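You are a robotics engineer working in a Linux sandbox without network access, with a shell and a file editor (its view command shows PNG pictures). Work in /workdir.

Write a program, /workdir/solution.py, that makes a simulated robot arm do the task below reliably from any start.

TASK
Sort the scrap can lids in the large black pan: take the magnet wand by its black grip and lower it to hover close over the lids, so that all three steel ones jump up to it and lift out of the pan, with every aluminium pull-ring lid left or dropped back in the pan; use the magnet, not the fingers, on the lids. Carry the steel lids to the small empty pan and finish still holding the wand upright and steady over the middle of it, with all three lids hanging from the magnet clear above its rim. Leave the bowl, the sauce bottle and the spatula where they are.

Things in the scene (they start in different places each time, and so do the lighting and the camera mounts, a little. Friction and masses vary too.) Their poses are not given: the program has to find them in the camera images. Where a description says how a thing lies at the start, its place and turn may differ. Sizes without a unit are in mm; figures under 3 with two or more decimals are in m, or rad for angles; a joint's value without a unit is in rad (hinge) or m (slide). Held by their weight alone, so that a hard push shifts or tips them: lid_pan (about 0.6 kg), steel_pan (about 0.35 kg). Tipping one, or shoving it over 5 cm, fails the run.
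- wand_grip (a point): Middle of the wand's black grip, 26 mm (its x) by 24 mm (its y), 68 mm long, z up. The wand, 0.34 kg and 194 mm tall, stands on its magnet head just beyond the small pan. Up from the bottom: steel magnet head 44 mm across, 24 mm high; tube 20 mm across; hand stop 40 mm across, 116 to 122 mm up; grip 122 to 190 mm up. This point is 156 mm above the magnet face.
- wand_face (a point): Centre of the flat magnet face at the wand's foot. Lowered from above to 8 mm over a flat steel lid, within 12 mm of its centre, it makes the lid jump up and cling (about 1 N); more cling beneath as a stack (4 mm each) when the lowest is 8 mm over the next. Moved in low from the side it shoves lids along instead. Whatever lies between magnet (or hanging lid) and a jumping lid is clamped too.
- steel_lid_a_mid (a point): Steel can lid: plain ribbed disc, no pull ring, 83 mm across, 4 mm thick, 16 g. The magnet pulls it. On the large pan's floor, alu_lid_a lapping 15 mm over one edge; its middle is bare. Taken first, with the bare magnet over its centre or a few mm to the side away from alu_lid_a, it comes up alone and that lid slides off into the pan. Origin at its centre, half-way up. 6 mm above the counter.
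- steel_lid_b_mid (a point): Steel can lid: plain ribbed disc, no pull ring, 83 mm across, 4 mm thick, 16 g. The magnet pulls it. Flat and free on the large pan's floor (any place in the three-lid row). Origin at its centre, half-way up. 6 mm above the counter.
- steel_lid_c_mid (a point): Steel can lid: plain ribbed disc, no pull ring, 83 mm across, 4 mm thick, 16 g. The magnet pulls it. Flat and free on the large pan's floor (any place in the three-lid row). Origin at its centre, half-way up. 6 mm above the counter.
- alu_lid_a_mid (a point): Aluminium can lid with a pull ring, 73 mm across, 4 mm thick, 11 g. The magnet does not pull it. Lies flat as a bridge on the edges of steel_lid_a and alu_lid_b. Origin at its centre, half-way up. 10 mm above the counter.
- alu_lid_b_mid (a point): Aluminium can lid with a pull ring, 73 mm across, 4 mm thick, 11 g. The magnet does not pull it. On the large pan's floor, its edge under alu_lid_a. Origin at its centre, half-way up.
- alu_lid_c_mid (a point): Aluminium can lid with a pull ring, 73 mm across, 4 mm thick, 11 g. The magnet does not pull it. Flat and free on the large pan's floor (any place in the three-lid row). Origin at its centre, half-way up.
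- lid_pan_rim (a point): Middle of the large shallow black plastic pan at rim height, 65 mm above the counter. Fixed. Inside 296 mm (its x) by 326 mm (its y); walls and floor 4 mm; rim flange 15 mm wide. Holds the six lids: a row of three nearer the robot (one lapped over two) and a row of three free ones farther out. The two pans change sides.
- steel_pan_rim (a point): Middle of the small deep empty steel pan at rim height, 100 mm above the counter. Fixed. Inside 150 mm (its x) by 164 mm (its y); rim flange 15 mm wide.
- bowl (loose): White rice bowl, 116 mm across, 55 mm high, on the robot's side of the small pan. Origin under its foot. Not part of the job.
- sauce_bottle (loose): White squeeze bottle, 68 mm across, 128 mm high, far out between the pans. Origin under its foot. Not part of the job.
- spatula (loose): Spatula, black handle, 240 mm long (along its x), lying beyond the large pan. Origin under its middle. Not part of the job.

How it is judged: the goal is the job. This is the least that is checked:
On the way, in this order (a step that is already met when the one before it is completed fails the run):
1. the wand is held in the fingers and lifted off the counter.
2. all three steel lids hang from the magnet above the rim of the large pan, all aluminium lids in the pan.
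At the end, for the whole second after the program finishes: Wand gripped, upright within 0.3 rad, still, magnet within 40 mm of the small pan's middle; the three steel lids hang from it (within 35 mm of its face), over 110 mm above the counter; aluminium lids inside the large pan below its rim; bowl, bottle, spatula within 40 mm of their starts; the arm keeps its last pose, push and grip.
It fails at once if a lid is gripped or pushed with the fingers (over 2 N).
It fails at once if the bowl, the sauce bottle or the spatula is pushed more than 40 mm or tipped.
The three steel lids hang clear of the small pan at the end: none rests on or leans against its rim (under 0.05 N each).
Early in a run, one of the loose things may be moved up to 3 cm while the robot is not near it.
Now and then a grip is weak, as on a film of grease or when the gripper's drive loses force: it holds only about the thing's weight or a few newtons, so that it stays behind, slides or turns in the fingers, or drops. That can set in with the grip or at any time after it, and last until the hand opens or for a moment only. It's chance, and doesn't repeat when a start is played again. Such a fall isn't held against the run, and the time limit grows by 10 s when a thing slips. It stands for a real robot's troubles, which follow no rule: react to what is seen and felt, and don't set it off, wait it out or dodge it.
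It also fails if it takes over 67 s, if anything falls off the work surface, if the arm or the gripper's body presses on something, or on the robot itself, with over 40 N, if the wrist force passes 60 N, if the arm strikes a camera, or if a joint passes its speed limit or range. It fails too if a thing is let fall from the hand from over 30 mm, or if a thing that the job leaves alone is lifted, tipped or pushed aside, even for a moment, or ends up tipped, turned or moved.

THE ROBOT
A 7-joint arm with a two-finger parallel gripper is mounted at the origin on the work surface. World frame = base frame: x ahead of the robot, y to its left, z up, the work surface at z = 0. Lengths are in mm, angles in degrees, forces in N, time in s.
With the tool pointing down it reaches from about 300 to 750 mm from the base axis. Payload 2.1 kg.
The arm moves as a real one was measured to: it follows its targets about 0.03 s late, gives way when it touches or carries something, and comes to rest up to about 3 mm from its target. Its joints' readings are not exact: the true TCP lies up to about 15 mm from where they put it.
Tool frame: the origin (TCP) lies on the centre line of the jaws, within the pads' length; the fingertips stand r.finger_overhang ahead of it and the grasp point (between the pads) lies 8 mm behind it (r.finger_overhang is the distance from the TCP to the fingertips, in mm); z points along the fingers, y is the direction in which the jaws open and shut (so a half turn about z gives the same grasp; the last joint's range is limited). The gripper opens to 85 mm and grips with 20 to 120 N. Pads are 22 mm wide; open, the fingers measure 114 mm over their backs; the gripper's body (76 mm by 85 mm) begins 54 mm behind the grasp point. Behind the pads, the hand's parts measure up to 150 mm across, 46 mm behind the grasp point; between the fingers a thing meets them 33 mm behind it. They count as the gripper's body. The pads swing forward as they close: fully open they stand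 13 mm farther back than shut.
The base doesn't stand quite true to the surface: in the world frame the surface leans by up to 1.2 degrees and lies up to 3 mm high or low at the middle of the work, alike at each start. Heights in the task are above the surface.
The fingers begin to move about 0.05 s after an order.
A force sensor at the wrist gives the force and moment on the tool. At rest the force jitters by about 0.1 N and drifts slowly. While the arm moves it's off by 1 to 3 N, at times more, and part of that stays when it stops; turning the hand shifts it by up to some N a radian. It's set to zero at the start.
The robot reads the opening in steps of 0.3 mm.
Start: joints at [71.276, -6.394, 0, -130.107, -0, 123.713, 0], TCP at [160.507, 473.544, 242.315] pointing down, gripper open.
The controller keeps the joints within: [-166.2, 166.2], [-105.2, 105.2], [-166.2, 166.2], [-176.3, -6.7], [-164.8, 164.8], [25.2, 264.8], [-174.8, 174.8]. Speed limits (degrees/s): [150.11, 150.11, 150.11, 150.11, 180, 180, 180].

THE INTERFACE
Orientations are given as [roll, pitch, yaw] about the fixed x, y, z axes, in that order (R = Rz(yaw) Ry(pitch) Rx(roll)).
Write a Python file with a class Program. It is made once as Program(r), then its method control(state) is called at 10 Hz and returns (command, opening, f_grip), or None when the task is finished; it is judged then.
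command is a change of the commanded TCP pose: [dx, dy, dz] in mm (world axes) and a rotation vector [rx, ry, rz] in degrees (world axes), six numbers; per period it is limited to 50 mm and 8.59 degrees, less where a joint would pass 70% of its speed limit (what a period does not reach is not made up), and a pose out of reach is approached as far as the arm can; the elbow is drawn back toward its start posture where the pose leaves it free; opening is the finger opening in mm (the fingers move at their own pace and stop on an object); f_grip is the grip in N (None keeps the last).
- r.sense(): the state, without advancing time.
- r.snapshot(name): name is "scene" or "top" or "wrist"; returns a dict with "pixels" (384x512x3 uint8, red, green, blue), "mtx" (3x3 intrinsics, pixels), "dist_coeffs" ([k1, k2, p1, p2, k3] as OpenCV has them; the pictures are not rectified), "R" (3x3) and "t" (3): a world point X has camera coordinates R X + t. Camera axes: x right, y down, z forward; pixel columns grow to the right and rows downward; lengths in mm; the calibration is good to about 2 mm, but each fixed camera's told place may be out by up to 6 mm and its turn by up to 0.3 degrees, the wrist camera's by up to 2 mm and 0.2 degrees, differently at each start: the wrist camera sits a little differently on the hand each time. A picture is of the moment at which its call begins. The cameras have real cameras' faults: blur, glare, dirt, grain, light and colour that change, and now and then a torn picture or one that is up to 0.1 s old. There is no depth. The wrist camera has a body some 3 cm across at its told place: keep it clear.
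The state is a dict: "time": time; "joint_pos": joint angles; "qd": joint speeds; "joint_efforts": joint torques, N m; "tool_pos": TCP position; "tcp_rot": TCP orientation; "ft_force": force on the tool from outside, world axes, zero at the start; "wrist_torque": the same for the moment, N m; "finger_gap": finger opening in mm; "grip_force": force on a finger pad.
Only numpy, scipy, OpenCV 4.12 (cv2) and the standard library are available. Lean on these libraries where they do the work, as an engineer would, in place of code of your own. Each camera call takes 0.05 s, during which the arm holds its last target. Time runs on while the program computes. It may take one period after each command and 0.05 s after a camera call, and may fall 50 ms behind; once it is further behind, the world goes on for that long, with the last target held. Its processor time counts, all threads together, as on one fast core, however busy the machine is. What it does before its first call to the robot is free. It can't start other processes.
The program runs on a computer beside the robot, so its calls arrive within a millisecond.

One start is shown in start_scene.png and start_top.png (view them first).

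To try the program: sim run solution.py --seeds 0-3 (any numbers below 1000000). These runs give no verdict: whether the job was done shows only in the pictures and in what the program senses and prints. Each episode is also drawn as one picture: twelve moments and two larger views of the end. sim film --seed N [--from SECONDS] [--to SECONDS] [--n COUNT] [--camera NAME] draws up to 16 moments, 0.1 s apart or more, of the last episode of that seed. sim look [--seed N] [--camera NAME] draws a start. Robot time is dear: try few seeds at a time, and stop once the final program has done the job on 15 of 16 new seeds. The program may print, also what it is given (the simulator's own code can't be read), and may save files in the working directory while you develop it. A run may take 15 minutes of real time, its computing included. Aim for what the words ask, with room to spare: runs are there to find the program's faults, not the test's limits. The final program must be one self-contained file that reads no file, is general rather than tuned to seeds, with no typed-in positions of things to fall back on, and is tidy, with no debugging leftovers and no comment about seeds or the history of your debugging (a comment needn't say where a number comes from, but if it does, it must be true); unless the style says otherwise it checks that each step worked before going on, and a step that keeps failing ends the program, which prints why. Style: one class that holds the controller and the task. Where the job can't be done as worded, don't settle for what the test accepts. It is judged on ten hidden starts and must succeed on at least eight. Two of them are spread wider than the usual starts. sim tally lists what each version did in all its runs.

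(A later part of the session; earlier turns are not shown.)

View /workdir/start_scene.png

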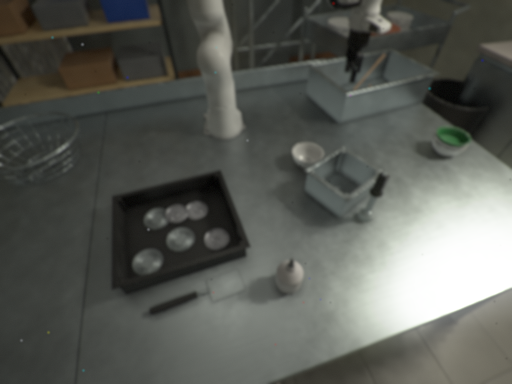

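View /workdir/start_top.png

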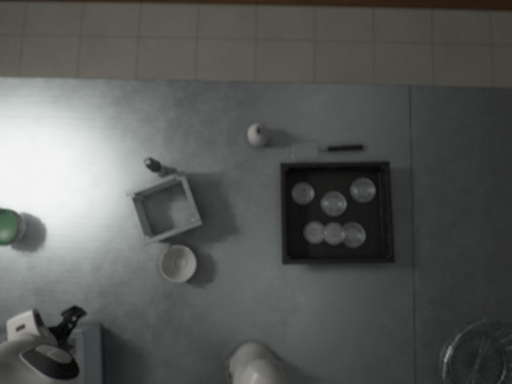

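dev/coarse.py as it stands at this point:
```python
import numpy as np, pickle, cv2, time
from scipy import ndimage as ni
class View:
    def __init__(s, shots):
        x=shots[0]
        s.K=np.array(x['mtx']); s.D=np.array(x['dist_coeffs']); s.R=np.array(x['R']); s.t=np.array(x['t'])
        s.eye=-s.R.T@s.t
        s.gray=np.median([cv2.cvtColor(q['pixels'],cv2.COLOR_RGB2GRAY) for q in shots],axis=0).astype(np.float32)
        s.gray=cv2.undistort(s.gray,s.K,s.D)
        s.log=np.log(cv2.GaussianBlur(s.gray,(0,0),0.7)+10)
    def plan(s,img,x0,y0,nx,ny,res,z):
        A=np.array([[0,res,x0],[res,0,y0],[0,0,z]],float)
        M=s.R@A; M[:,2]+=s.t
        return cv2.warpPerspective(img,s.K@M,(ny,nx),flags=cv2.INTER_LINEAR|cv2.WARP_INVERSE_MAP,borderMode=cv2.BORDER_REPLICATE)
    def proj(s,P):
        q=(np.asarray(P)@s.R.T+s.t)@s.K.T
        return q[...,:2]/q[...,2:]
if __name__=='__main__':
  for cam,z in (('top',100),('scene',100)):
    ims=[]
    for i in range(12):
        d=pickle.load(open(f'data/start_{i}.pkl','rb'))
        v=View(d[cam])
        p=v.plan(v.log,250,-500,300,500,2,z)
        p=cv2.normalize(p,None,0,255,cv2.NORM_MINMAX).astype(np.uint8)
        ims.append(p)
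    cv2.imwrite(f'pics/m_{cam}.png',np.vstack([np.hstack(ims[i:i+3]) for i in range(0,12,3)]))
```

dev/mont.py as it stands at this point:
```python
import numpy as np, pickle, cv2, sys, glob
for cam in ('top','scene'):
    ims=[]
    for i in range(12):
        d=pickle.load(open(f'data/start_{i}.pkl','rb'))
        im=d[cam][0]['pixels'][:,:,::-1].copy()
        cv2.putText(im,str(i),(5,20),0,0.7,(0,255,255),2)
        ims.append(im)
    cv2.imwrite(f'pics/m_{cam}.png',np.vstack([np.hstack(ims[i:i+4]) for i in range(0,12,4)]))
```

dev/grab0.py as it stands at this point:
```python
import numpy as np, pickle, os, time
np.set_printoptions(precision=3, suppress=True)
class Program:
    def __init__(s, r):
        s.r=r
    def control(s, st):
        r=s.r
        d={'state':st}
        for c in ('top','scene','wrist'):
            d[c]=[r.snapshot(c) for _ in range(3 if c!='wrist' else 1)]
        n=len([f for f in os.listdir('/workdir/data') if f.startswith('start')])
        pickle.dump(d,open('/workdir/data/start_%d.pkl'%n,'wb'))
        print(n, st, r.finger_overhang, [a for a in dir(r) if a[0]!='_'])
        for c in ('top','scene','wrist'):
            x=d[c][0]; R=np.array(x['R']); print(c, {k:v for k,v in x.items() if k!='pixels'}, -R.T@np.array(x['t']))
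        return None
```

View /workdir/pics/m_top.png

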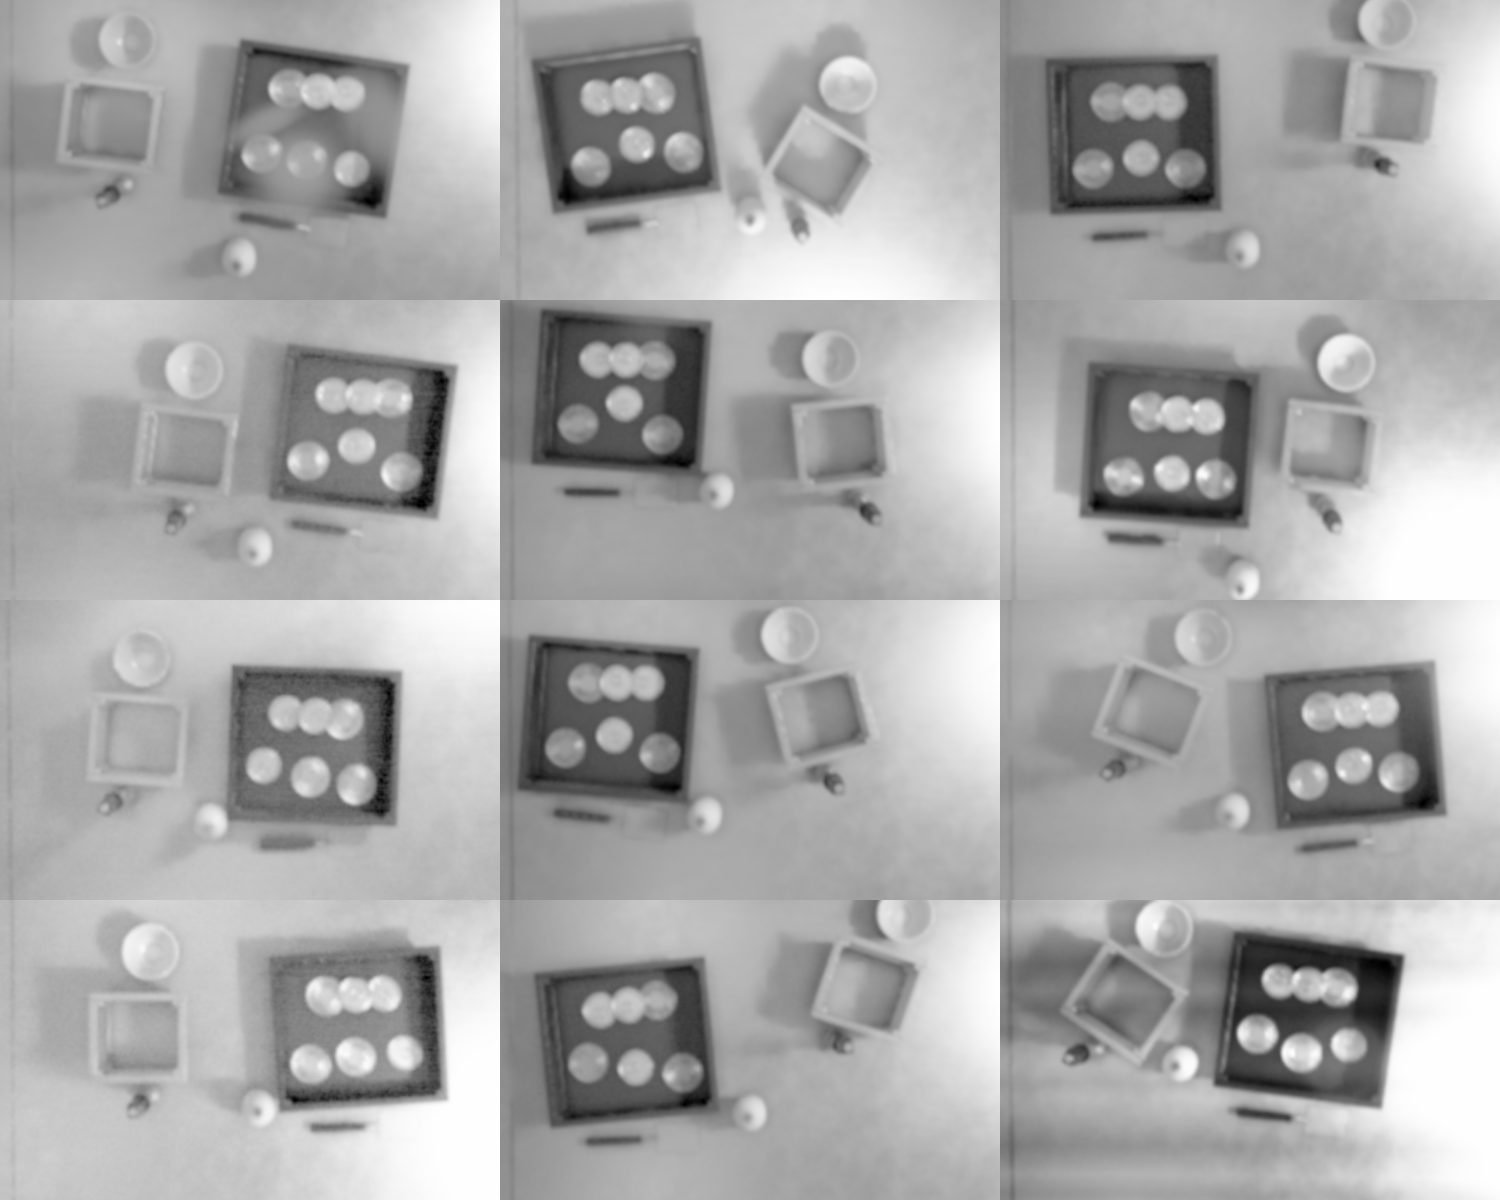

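```bash
cd /workdir; cat > dev/c2.py <<'E'
import sys; sys.path.insert(0,'dev')
from coarse import *
def rot2(a):
    a=np.radians(a); return np.array([[np.cos(a),-np.sin(a)],[np.sin(a),np.cos(a)]])
def plan(v,img,c,yaw,half,res,z):
    nx,ny=int(2*half[0]/res)+1,int(2*half[1]/res)+1
    Rz=rot2(yaw); A=np.zeros((3,3)); A[:2,0]=Rz[:,1]*res; A[:2,1]=Rz[:,0]*res; A[:2,2]=c-Rz@np.array(half); A[2,2]=z
    M=v.R@A; M[:,2]+=v.t
    return cv2.warpPerspective(img,v.K@M,(ny,nx),flags=cv2.INTER_LINEAR|cv2.WARP_INVERSE_MAP,borderMode=cv2.BORDER_REPLICATE),A
def find_frame(v,c,half,res,z,rects,yaws,dark,ok=lambda xy:True):
    best=(-1,)
    for yaw in yaws:
        p,A=plan(v,v.log,c,yaw,half,res,z)
        hx,hy=rects[0]
        gx=cv2.blur(cv2.Sobel(p,cv2.CV_32F,0,1),(int(1.8*hy/res)|1,1))/8/res
        gy=cv2.blur(cv2.Sobel(p,cv2.CV_32F,1,0),(1,int(1.8*hx/res)|1))/8/res
        sc=0
        for g,ax in ((gx,0),(gy,1)):
            for sg in (-1,1):
                e=0
                for r in rects:
                    sh=[0,0]; sh[ax]=-sg*int(round(r[ax]/res))
                    q=np.roll(g,sh,(0,1))*sg
                    e=e+(np.maximum(q,0) if dark else np.abs(q))
                sc=sc+np.log(e+1e-3)
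        I,J=np.indices(p.shape); X=A[0,0]*J+A[0,1]*I+A[0,2]; Y=A[1,0]*J+A[1,1]*I+A[1,2]
        sc=np.where(ok(X,Y),np.exp(sc/4),0)
        k=np.unravel_index(sc.argmax(),sc.shape)
        if sc[k]>best[0]: best=(sc[k],np.array([X[k],Y[k]]),yaw)
    return best
def find_wand(views,c):
    g=np.arange(-200,201,3.); X,Y=np.meshgrid(c[0]+100+g[20:-20],c[1]+g,indexing='ij')
    tot=[]
    for v in views:
        bh=cv2.morphologyEx(v.log,cv2.MORPH_BLACKHAT,cv2.getStructuringElement(cv2.MORPH_ELLIPSE,(21,21)))
        s=0
        for z in (130,143,156,169,182):
            uv=v.proj(np.stack([X,Y,X*0+z],-1)).astype(np.float32)
            s=s+cv2.remap(bh,uv[...,0],uv[...,1],cv2.INTER_LINEAR)/5
        tot.append(s)
    sc=np.sqrt(tot[0]*tot[1])
    k=np.unravel_index(sc.argmax(),sc.shape)
    far=np.hypot(X-X[k],Y-Y[k])>35
    return sc[k],np.array([X[k],Y[k]]),sc[far].max()
def coarse(top,sce):
    big=find_frame(top,np.array([500,0.]),(480,620),5,65,[(163,178)],range(-30,31,3),True,lambda X,Y:(X>300)&(X<750)&(abs(Y)<420))
    small=find_frame(top,np.array([500,0.]),(450,600),3.75,100,[(75,82),(90,97)],range(-45,46,5),False,lambda X,Y:(X>280)&(X<750)&(abs(Y)<450)&(np.hypot(X-big[1][0],Y-big[1][1])>260))
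    w=find_wand((top,sce),small[1])
    return big,small,w
if __name__=='__main__':
    ims=[]
    for i in range(12):
        d=pickle.load(open(f'data/start_{i}.pkl','rb'))
        t=time.process_time()
        top=View(d['top']); sce=View(d['scene'])
        big,small,w=coarse(top,sce)
        print(i,big,small,w,w[1]-small[1],round(time.process_time()-t,2))
        im=cv2.cvtColor(np.clip(top.gray*1.5,0,255).astype(np.uint8),cv2.COLOR_GRAY2BGR)
        for b,h,z in ((big,(163,178),65),(small,(90,97),100)):
            P=np.array([[1,1],[1,-1],[-1,-1],[-1,1]])*h@rot2(b[2]).T+b[1]
            cv2.polylines(im,[top.proj(np.c_[P,[z]*4]).round().astype(int)],True,(0,255,0))
        cv2.circle(im,top.proj(np.r_[w[1],156]).round().astype(int),8,(0,0,255))
        ims.append(im[80:300,100:450])
    cv2.imwrite(f'pics/m.png',np.vstack([np.hstack(ims[i:i+4]) for i in range(0,12,4)]))
E
python3 dev/c2.py | sed 's/np.float32//g;s/array//g'
```

View /workdir/pics/m.png

```text
0 ((0.0305523), ([510.45959705, 129.96382893]), -9) ((0.053469535), ([ 497.90182806, -282.14076305]), -5) ((0.64975494), ([ 625.90182806, -278.14076305]), (0.26576293)) [128.   4.] 0.26
1 ((0.02945496), ([ 500.38325496, -258.11790545]), 9) ((0.05173708), ([578.24759526, 128.02881057]), -30) ((0.5256361), ([697.24759526,  87.02881057]), (0.31152767)) [119. -41.] 0.1
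2 ((0.036941323), ([ 520., -240.]), 0) ((0.055417493), ([455.96207439, 271.119851  ]), -5) ((0.8686007), ([583.96207439, 254.119851  ]), (0.48757404)) [128. -17.] 0.11
3 ((0.036096275), ([514.0963276 , 229.78532057]), -6) ((0.03954377), ([ 553.02280016, -131.20054369]), -10) ((0.6227997), ([ 678.02280016, -148.20054369]), (0.28474858)) [125. -17.] 0.1
4 ((0.03216384), ([ 435.93781508, -267.01317657]), -3) ((0.05753694), ([537.59269006, 172.6835318 ]), 5) ((0.99194884), ([671.59269006, 221.6835318 ]), (0.290383)) [134.  49.] 0.11
5 ((0.024483241), ([ 541.29604396, -167.39067105]), -3) ((0.045032132), ([531.752012  , 147.79503454]), -5) ((0.73882914), ([683.752012  , 148.79503454]), (0.5738091)) [152.   1.] 0.11
6 ((0.03817962), ([542.01738781, 132.98322872]), -3) ((0.046824325), ([ 529.28128345, -224.65691941]), -5) ((0.5175739), ([ 663.28128345, -268.65691941]), (0.36049566)) [134. -44.] 0.1
7 ((0.033543885), ([ 489.55404058, -294.85739253]), -3) ((0.05698404), ([484.14110957, 131.6306218 ]), 15) ((0.826691), ([618.14110957, 153.6306218 ]), (0.30756634)) [134.  22.] 0.1
8 ((0.03730483), ([542.69294591, 215.64394814]), 6) ((0.05287921), ([ 472.06839266, -197.34839197]), -20) ((0.54431146), ([ 597.06839266, -265.34839197]), (0.35314515)) [125. -68.] 0.1
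9 ((0.031625796), ([508.45868032, 220.74521677]), 3) ((0.049168658), ([ 526.25, -225.  ]), 0) ((0.71417004), ([ 642.25, -212.  ]), (0.27195242)) [116.  13.] 0.1
10 ((0.03170692), ([ 536.59997709, -252.55779869]), 6) ((0.06264979), ([421.89230822, 223.97154057]), -20) ((0.709121), ([546.89230822, 173.97154057]), (0.46369013)) [125. -50.] 0.1
11 ((0.031251796), ([488.35931326, 118.27719312]), -9) ((0.03717861), ([ 450.50353156, -253.75019628]), -35) ((0.46901932), ([ 563.50353156, -324.75019628]), (0.3418724)) [113. -71.] 0.1
```

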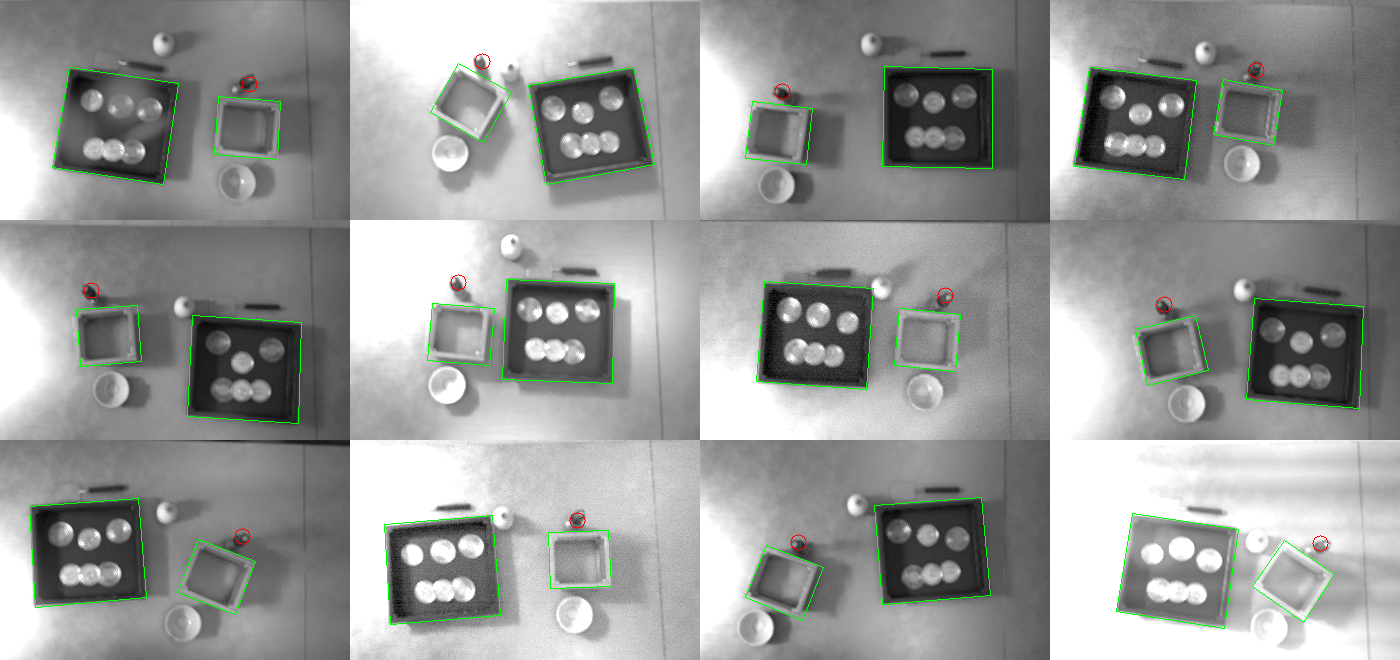

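```bash
cd /workdir; cat > dev/grab1.py <<'E'
import sys; sys.path.insert(0,'/workdir/dev')
import numpy as np, pickle, os
from scipy.spatial.transform import Rotation as Rot
np.set_printoptions(precision=2, suppress=True)
E
sed -n '/^import/,/^if __name__/p' dev/coarse.py | grep -v __name__ >> dev/grab1.py
sed -n '/^def rot2/,/^if __name__/p' dev/c2.py | grep -v __name__ >> dev/grab1.py
cat >> dev/grab1.py <<'E'
def down(yaw): return Rot.from_euler('xyz',[180,0,yaw],degrees=True)
class Program:
    def __init__(s, r):
        s.r=r; s.g=s.task(); s.open=85; s.log=[]; s.shots=[]
    def control(s, st):
        s.st=st; s.log.append(st)
        c=next(s.g,None)
        if c is None:
            n=len([f for f in os.listdir('/workdir/data') if f.startswith('surv')])
            pickle.dump((s.shots,s.log),open('/workdir/data/surv_%d.pkl'%n,'wb'))
            return None
        return c,s.open,60
    def move(s,p,R,v=350,w=70):
        p=np.array(p,float); dp=p-s.p; dr=(R*s.R.inv()).as_rotvec(degrees=True)
        L=np.linalg.norm(dp)
        n=int(np.ceil(10*max(1.5*L/v,1.5*np.linalg.norm(dr)/w,np.sqrt(6*L/1500),.2)))
        u=np.linspace(0,1,n+1); u=np.diff(u*u*(3-2*u))
        for k in u: yield np.r_[dp*k,dr*k]
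        s.p=p; s.R=R
    def wait(s,n):
        for _ in range(n): yield np.zeros(6)
    def look(s,name,p,yaw):
        yield from s.move(p,down(yaw))
        for i in range(4):
            yield from s.wait(1)
            if i in(0,1,3): print(name,i,round(s.st['time'],2),s.st['tool_pos']-s.p,s.st['tcp_rot'],s.st['ft_force'])
        s.shots.append((name,s.r.sense(),s.r.snapshot('wrist')))
    def task(s):
        s.p=s.st['tool_pos'].copy(); s.R=Rot.from_euler('xyz',s.st['tcp_rot'],degrees=True)
        top=View([s.r.snapshot('top') for _ in range(3)]); sce=View([s.r.snapshot('scene') for _ in range(3)])
        big,small,w=coarse(top,sce); print(big,small,w)
        b=big[1]; w=w[1]
        yield from s.move(s.p+[60,-40,70],s.R)
        yield from s.look('big',[b[0]-40,b[1]+50,300],0)
        yield from s.look('big',[b[0]-40,b[1]-70,300],0)
        yield from s.look('big',[b[0]+0,b[1]-10,220],0)
        yield from s.move(s.p+[0,0,80],s.R)
        yield from s.look('small',[small[1][0],small[1][1],300],0)
        yield from s.look('wand',[w[0]-40,w[1]+50,270],0)
        yield from s.look('wand',[w[0]-40,w[1]-70,270],0)
        yield from s.look('wand',[w[0],w[1],270],0)
        yield from s.look('wand',[w[0],w[1],230],0)
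E
sim run dev/grab1.py --seeds 0-1; cat > dev/m2.py <<'E'
import numpy as np,pickle,cv2,sys
ims=[]
for f in sys.argv[1:]:
    sh,_=pickle.load(open(f,'rb'))
    ims+=[x[2]['pixels'][:,:,::-1] for x in sh]
while len(ims)%4: ims.append(ims[0]*0)
cv2.imwrite(f'pics/m.png',np.vstack([np.hstack(ims[i:i+4]) for i in range(0,len(ims),4)]))
E
python3 dev/m2.py data/surv_*
```

View /workdir/pics/m.png

```text
seed 0: ran (13.76 s, 0.06 s of it while the program computed)
  peaks (forces smoothed over 0.04 s; joint_speed as a share of its limit): {'wrist_N': 2.18, 'joint_speed': 0.22}
  printed:
    (np.float32(0.0305523), array([510.46, 129.96]), -9) (np.float32(0.053469535), array([ 497.9 , -282.14]), -5) (np.float32(0.64975494), array([ 625.9 , -278.14]), np.float32(0.26576293))
    big 0 2.76 [ 0.54 -0.96 -0.35] [179.92  -0.07   0.02] [ 2.07 -1.75 -0.31]
    big 1 2.86 [-0.04  0.58 -0.09] [179.89  -0.11   0.07] [ 1.5  -1.55 -0.09]
    big 3 3.06 [ 0.33 -0.38  0.27] [179.89  -0.15  -0.13] [ 2.06 -1.91 -0.32]
    big 0 3.91 [ 0.54 -1.52  0.08] [-179.97    0.03   -0.12] [ 1.97 -2.32 -0.22]
    big 1 4.01 [0.01 1.03 0.26] [179.85  -0.01   0.1 ] [ 1.63 -0.77 -0.13]
    big 3 4.21 [-0.15 -0.58  0.45] [179.86  -0.02  -0.13] [ 1.97 -1.94 -0.19]
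    big 0 5.06 [ 0.53  1.07 -2.26] [179.82  -0.04   0.05] [ 1.82 -1.76 -0.63]
    big 1 5.16 [ 1.09 -0.25 -0.2 ] [179.89  -0.21  -0.12] [ 1.32 -2.42 -0.01]
    big 3 5.36 [ 0.45  0.46 -0.03] [179.87  -0.14  -0.02] [ 1.73 -1.49 -0.17]
    small 0 7.91 [-0.11 -0.55 -0.37] [179.8   -0.1   -0.05] [ 1.96 -1.62  0.22]
    small 1 8.01 [ 0.65  0.84 -0.52] [179.84  -0.1    0.06] [ 1.87 -1.59  0.11]
    small 3 8.21 [ 0.17 -0.01 -0.73] [179.91  -0.12  -0.05] [ 1.59 -1.93  0.1 ]
    wand 0 9.06 [ 1.52  1.29 -1.72] [179.79  -0.07   0.03] [ 1.5  -1.62 -0.18]
    wand 1 9.16 [ 0.53 -0.52 -0.64] [179.88  -0.14  -0.16] [ 1.73 -2.1   0.21]
    wand 3 9.36 [ 0.97  1.03 -0.58] [-179.98   -0.16    0.02] [ 2.18 -1.31 -0.21]
    wand 0 10.21 [-0.19 -1.83 -0.84] [179.87  -0.1   -0.07] [ 0.98 -2.1  -0.33]
    wand 1 10.31 [ 1.7   1.36 -0.64] [179.96  -0.17   0.05] [ 2.14 -1.48  0.12]
    wand 3 10.51 [ 0.64 -0.29 -0.88] [179.98  -0.15  -0.06] [ 1.61 -1.99  0.01]
    wand 0 11.26 [ 0.8   1.95 -0.57] [179.94  -0.17  -0.01] [ 1.66 -1.84 -0.13]
    wand 1 11.36 [ 0.01 -0.01 -0.46] [179.97  -0.19  -0.18] [ 1.31 -2.27 -0.12]
    wand 3 11.56 [ 0.51  1.13 -0.47] [179.97  -0.18   0.02] [ 1.8  -1.52  0.03]
    wand 0 12.11 [ 0.99  0.34 -3.65] [179.99  -0.11   0.01] [ 1.95 -1.79 -0.51]
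    wand 1 12.21 [0.96 0.32 0.49] [179.96  -0.27   0.01] [ 1.76 -1.98  0.87]
    wand 3 12.41 [ 0.11  0.78 -0.04] [-179.98   -0.09    0.01] [ 1.54 -1.64 -0.21]
seed 1: ran (15.07 s, 0.07 s of it while the program computed)
  peaks (forces smoothed over 0.04 s; joint_speed as a share of its limit): {'wrist_N': 2.17, 'joint_speed': 0.3}
  printed:
    (np.float32(0.02945496), array([ 500.38, -258.12]), 9) (np.float32(0.05173708), array([578.25, 128.03]), -30) (np.float32(0.5256361), array([697.25,  87.03]), np.float32(0.31152767))
    big 0 4.17 [-0.15  0.09 -0.13] [179.83  -0.04  -0.1 ] [-1.73  0.32 -0.26]
    big 1 4.27 [0.03 0.49 0.51] [179.8  -0.1  -0.1] [-1.7   0.31 -0.02]
    big 3 4.47 [-0.24  0.14  0.24] [179.82  -0.05  -0.11] [-1.93  0.09 -0.38]
    big 0 5.32 [-0.18 -1.77 -0.72] [179.81  -0.05  -0.06] [-2.23 -0.06  0.24]
    big 1 5.42 [ 1.45  0.72 -0.54] [179.85  -0.07   0.07] [-1.36  0.45 -0.  ]
    big 3 5.62 [ 0.54 -0.53 -0.71] [179.9   -0.09  -0.13] [-2.23 -0.09 -0.06]
    big 0 6.47 [ 0.74  1.52 -1.58] [179.84   0.06   0.04] [-1.4   0.45 -0.37]
    big 1 6.57 [ 0.14 -0.61 -0.41] [179.84  -0.08  -0.16] [-1.84  0.02  0.15]
    big 3 6.77 [ 0.89  0.81 -0.45] [179.93  -0.13   0.01] [-1.59  0.18  0.18]
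    small 0 9.32 [ 0.05  1.53 -0.42] [-179.89   -0.12   -0.03] [-1.65  0.61 -0.06]
    small 1 9.42 [ 0.39 -0.1  -0.51] [-179.94   -0.12   -0.17] [-1.73 -0.18 -0.1 ]
    small 3 9.62 [ 0.19  0.78 -0.64] [179.98  -0.13  -0.06] [-1.76  0.47  0.15]
    wand 0 10.37 [ 1.69  0.86 -1.48] [-179.88   -0.08   -0.1 ] [-1.7  -0.07 -0.13]
    wand 1 10.47 [1.09 0.73 0.17] [-179.98   -0.13   -0.09] [-1.63  0.26  0.44]
    wand 3 10.67 [ 0.62  0.09 -0.51] [179.88  -0.06  -0.12] [-1.66  0.15 -0.21]
    wand 0 11.52 [ 0.7  -2.06 -0.39] [179.9    0.05  -0.09] [-1.53 -0.68 -0.04]
    wand 1 11.62 [ 0.63  0.93 -0.39] [179.9    0.05   0.08] [-2.08  0.6  -0.18]
    wand 3 11.82 [ 0.65 -0.03 -0.4 ] [179.86   0.05  -0.05] [-1.78 -0.23 -0.15]
    wand 0 12.57 [ 0.75  2.06 -0.67] [-179.92   -0.11    0.  ] [-1.85  0.43  0.42]
    wand 1 12.67 [ 0.92  0.45 -0.52] [-179.95   -0.12   -0.13] [-1.78 -0.05  0.29]
    wand 3 12.87 [ 0.9   0.61 -0.52] [-179.96   -0.12   -0.11] [-1.84  0.28  0.1 ]
    wand 0 13.42 [ 0.97  0.25 -3.79] [179.93  -0.07  -0.12] [-1.77 -0.11 -0.73]
    wand 1 13.52 [0.95 0.19 0.42] [179.92  -0.24  -0.12] [-1.66  0.16  0.77]
    wand 3 13.72 [-0.01  0.07 -0.11] [179.89  -0.05  -0.12] [-1.74  0.16 -0.38]
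seed 0 drawn, picture: /workdir/pics/film_14_0.png
seed 1 drawn, picture: /workdir/pics/film_14_1.png
2 run
```

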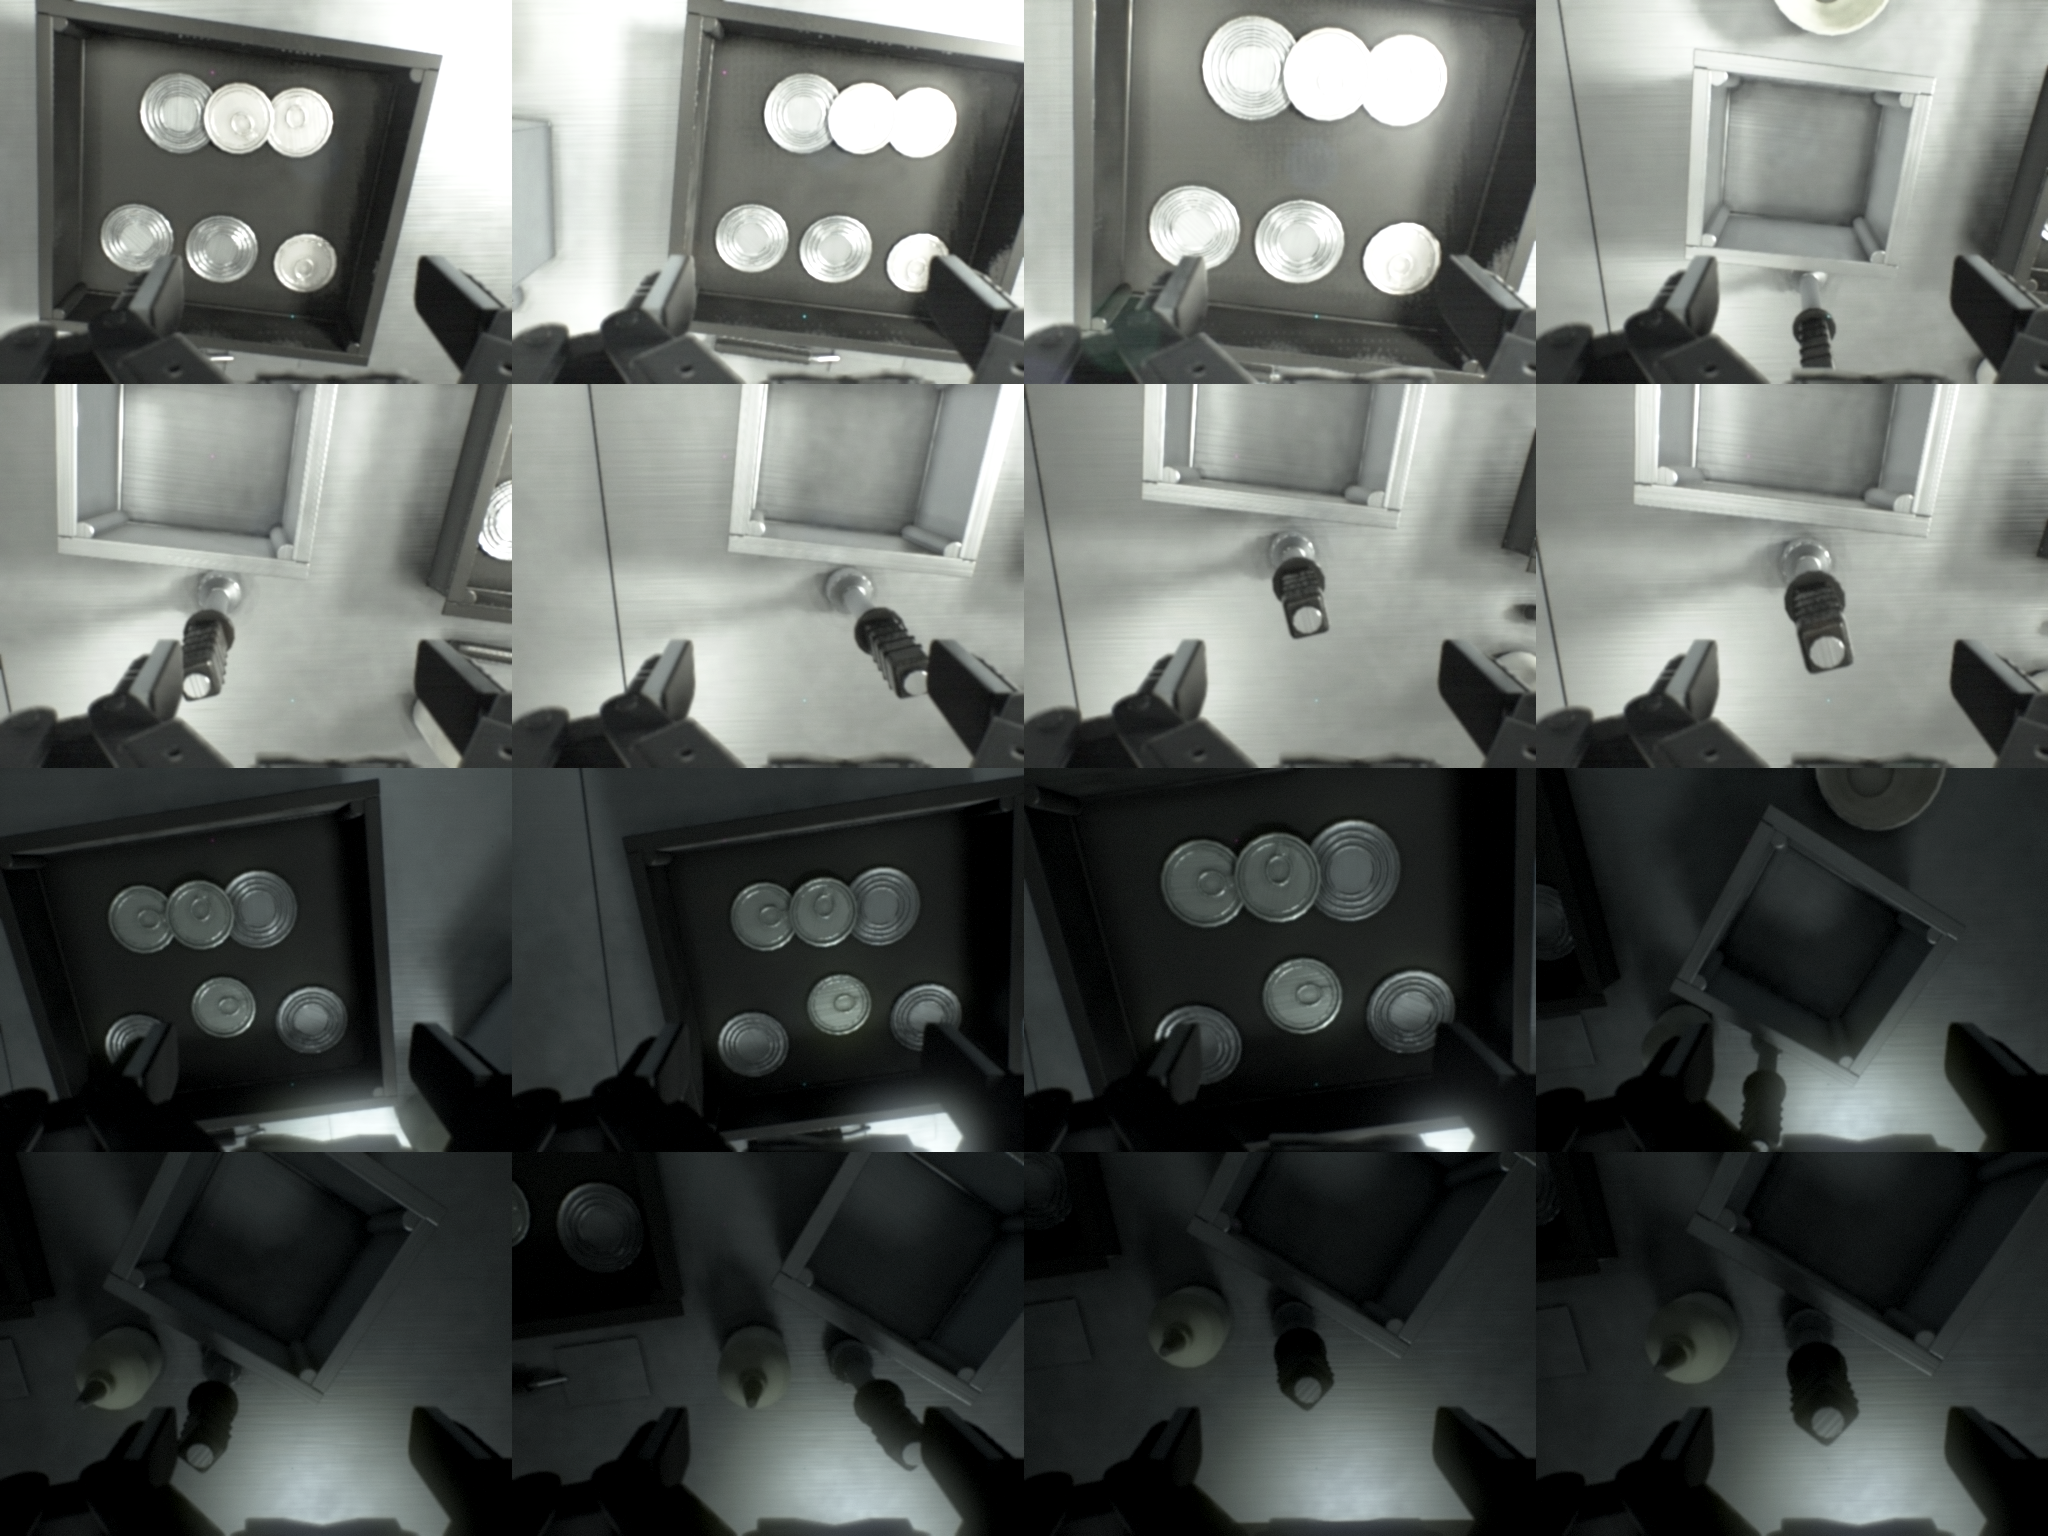

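```bash
cd /workdir; cat > dev/m3.py <<'E'
import numpy as np,pickle,cv2,sys
ims=[]
for f in ('data/surv_0.pkl','data/surv_1.pkl'):
    sh,_=pickle.load(open(f,'rb'))
    for k,x0 in ((4,130),(5,290),(6,210),(7,220)):
        g=np.log(sh[k][2]['pixels'].astype(np.float32).mean(2)+4)[140:330,x0:x0+150]
        g=cv2.normalize(g,None,0,255,cv2.NORM_MINMAX).astype(np.uint8)
        ims.append(cv2.resize(g,None,fx=3,fy=3,interpolation=cv2.INTER_CUBIC))
cv2.imwrite(f'pics/m.png',np.vstack([np.hstack(ims[i:i+4]) for i in range(0,len(ims),4)]))
E
python3 dev/m3.py
```

View /workdir/pics/m.png

View /workdir/pics/film_14_1.png

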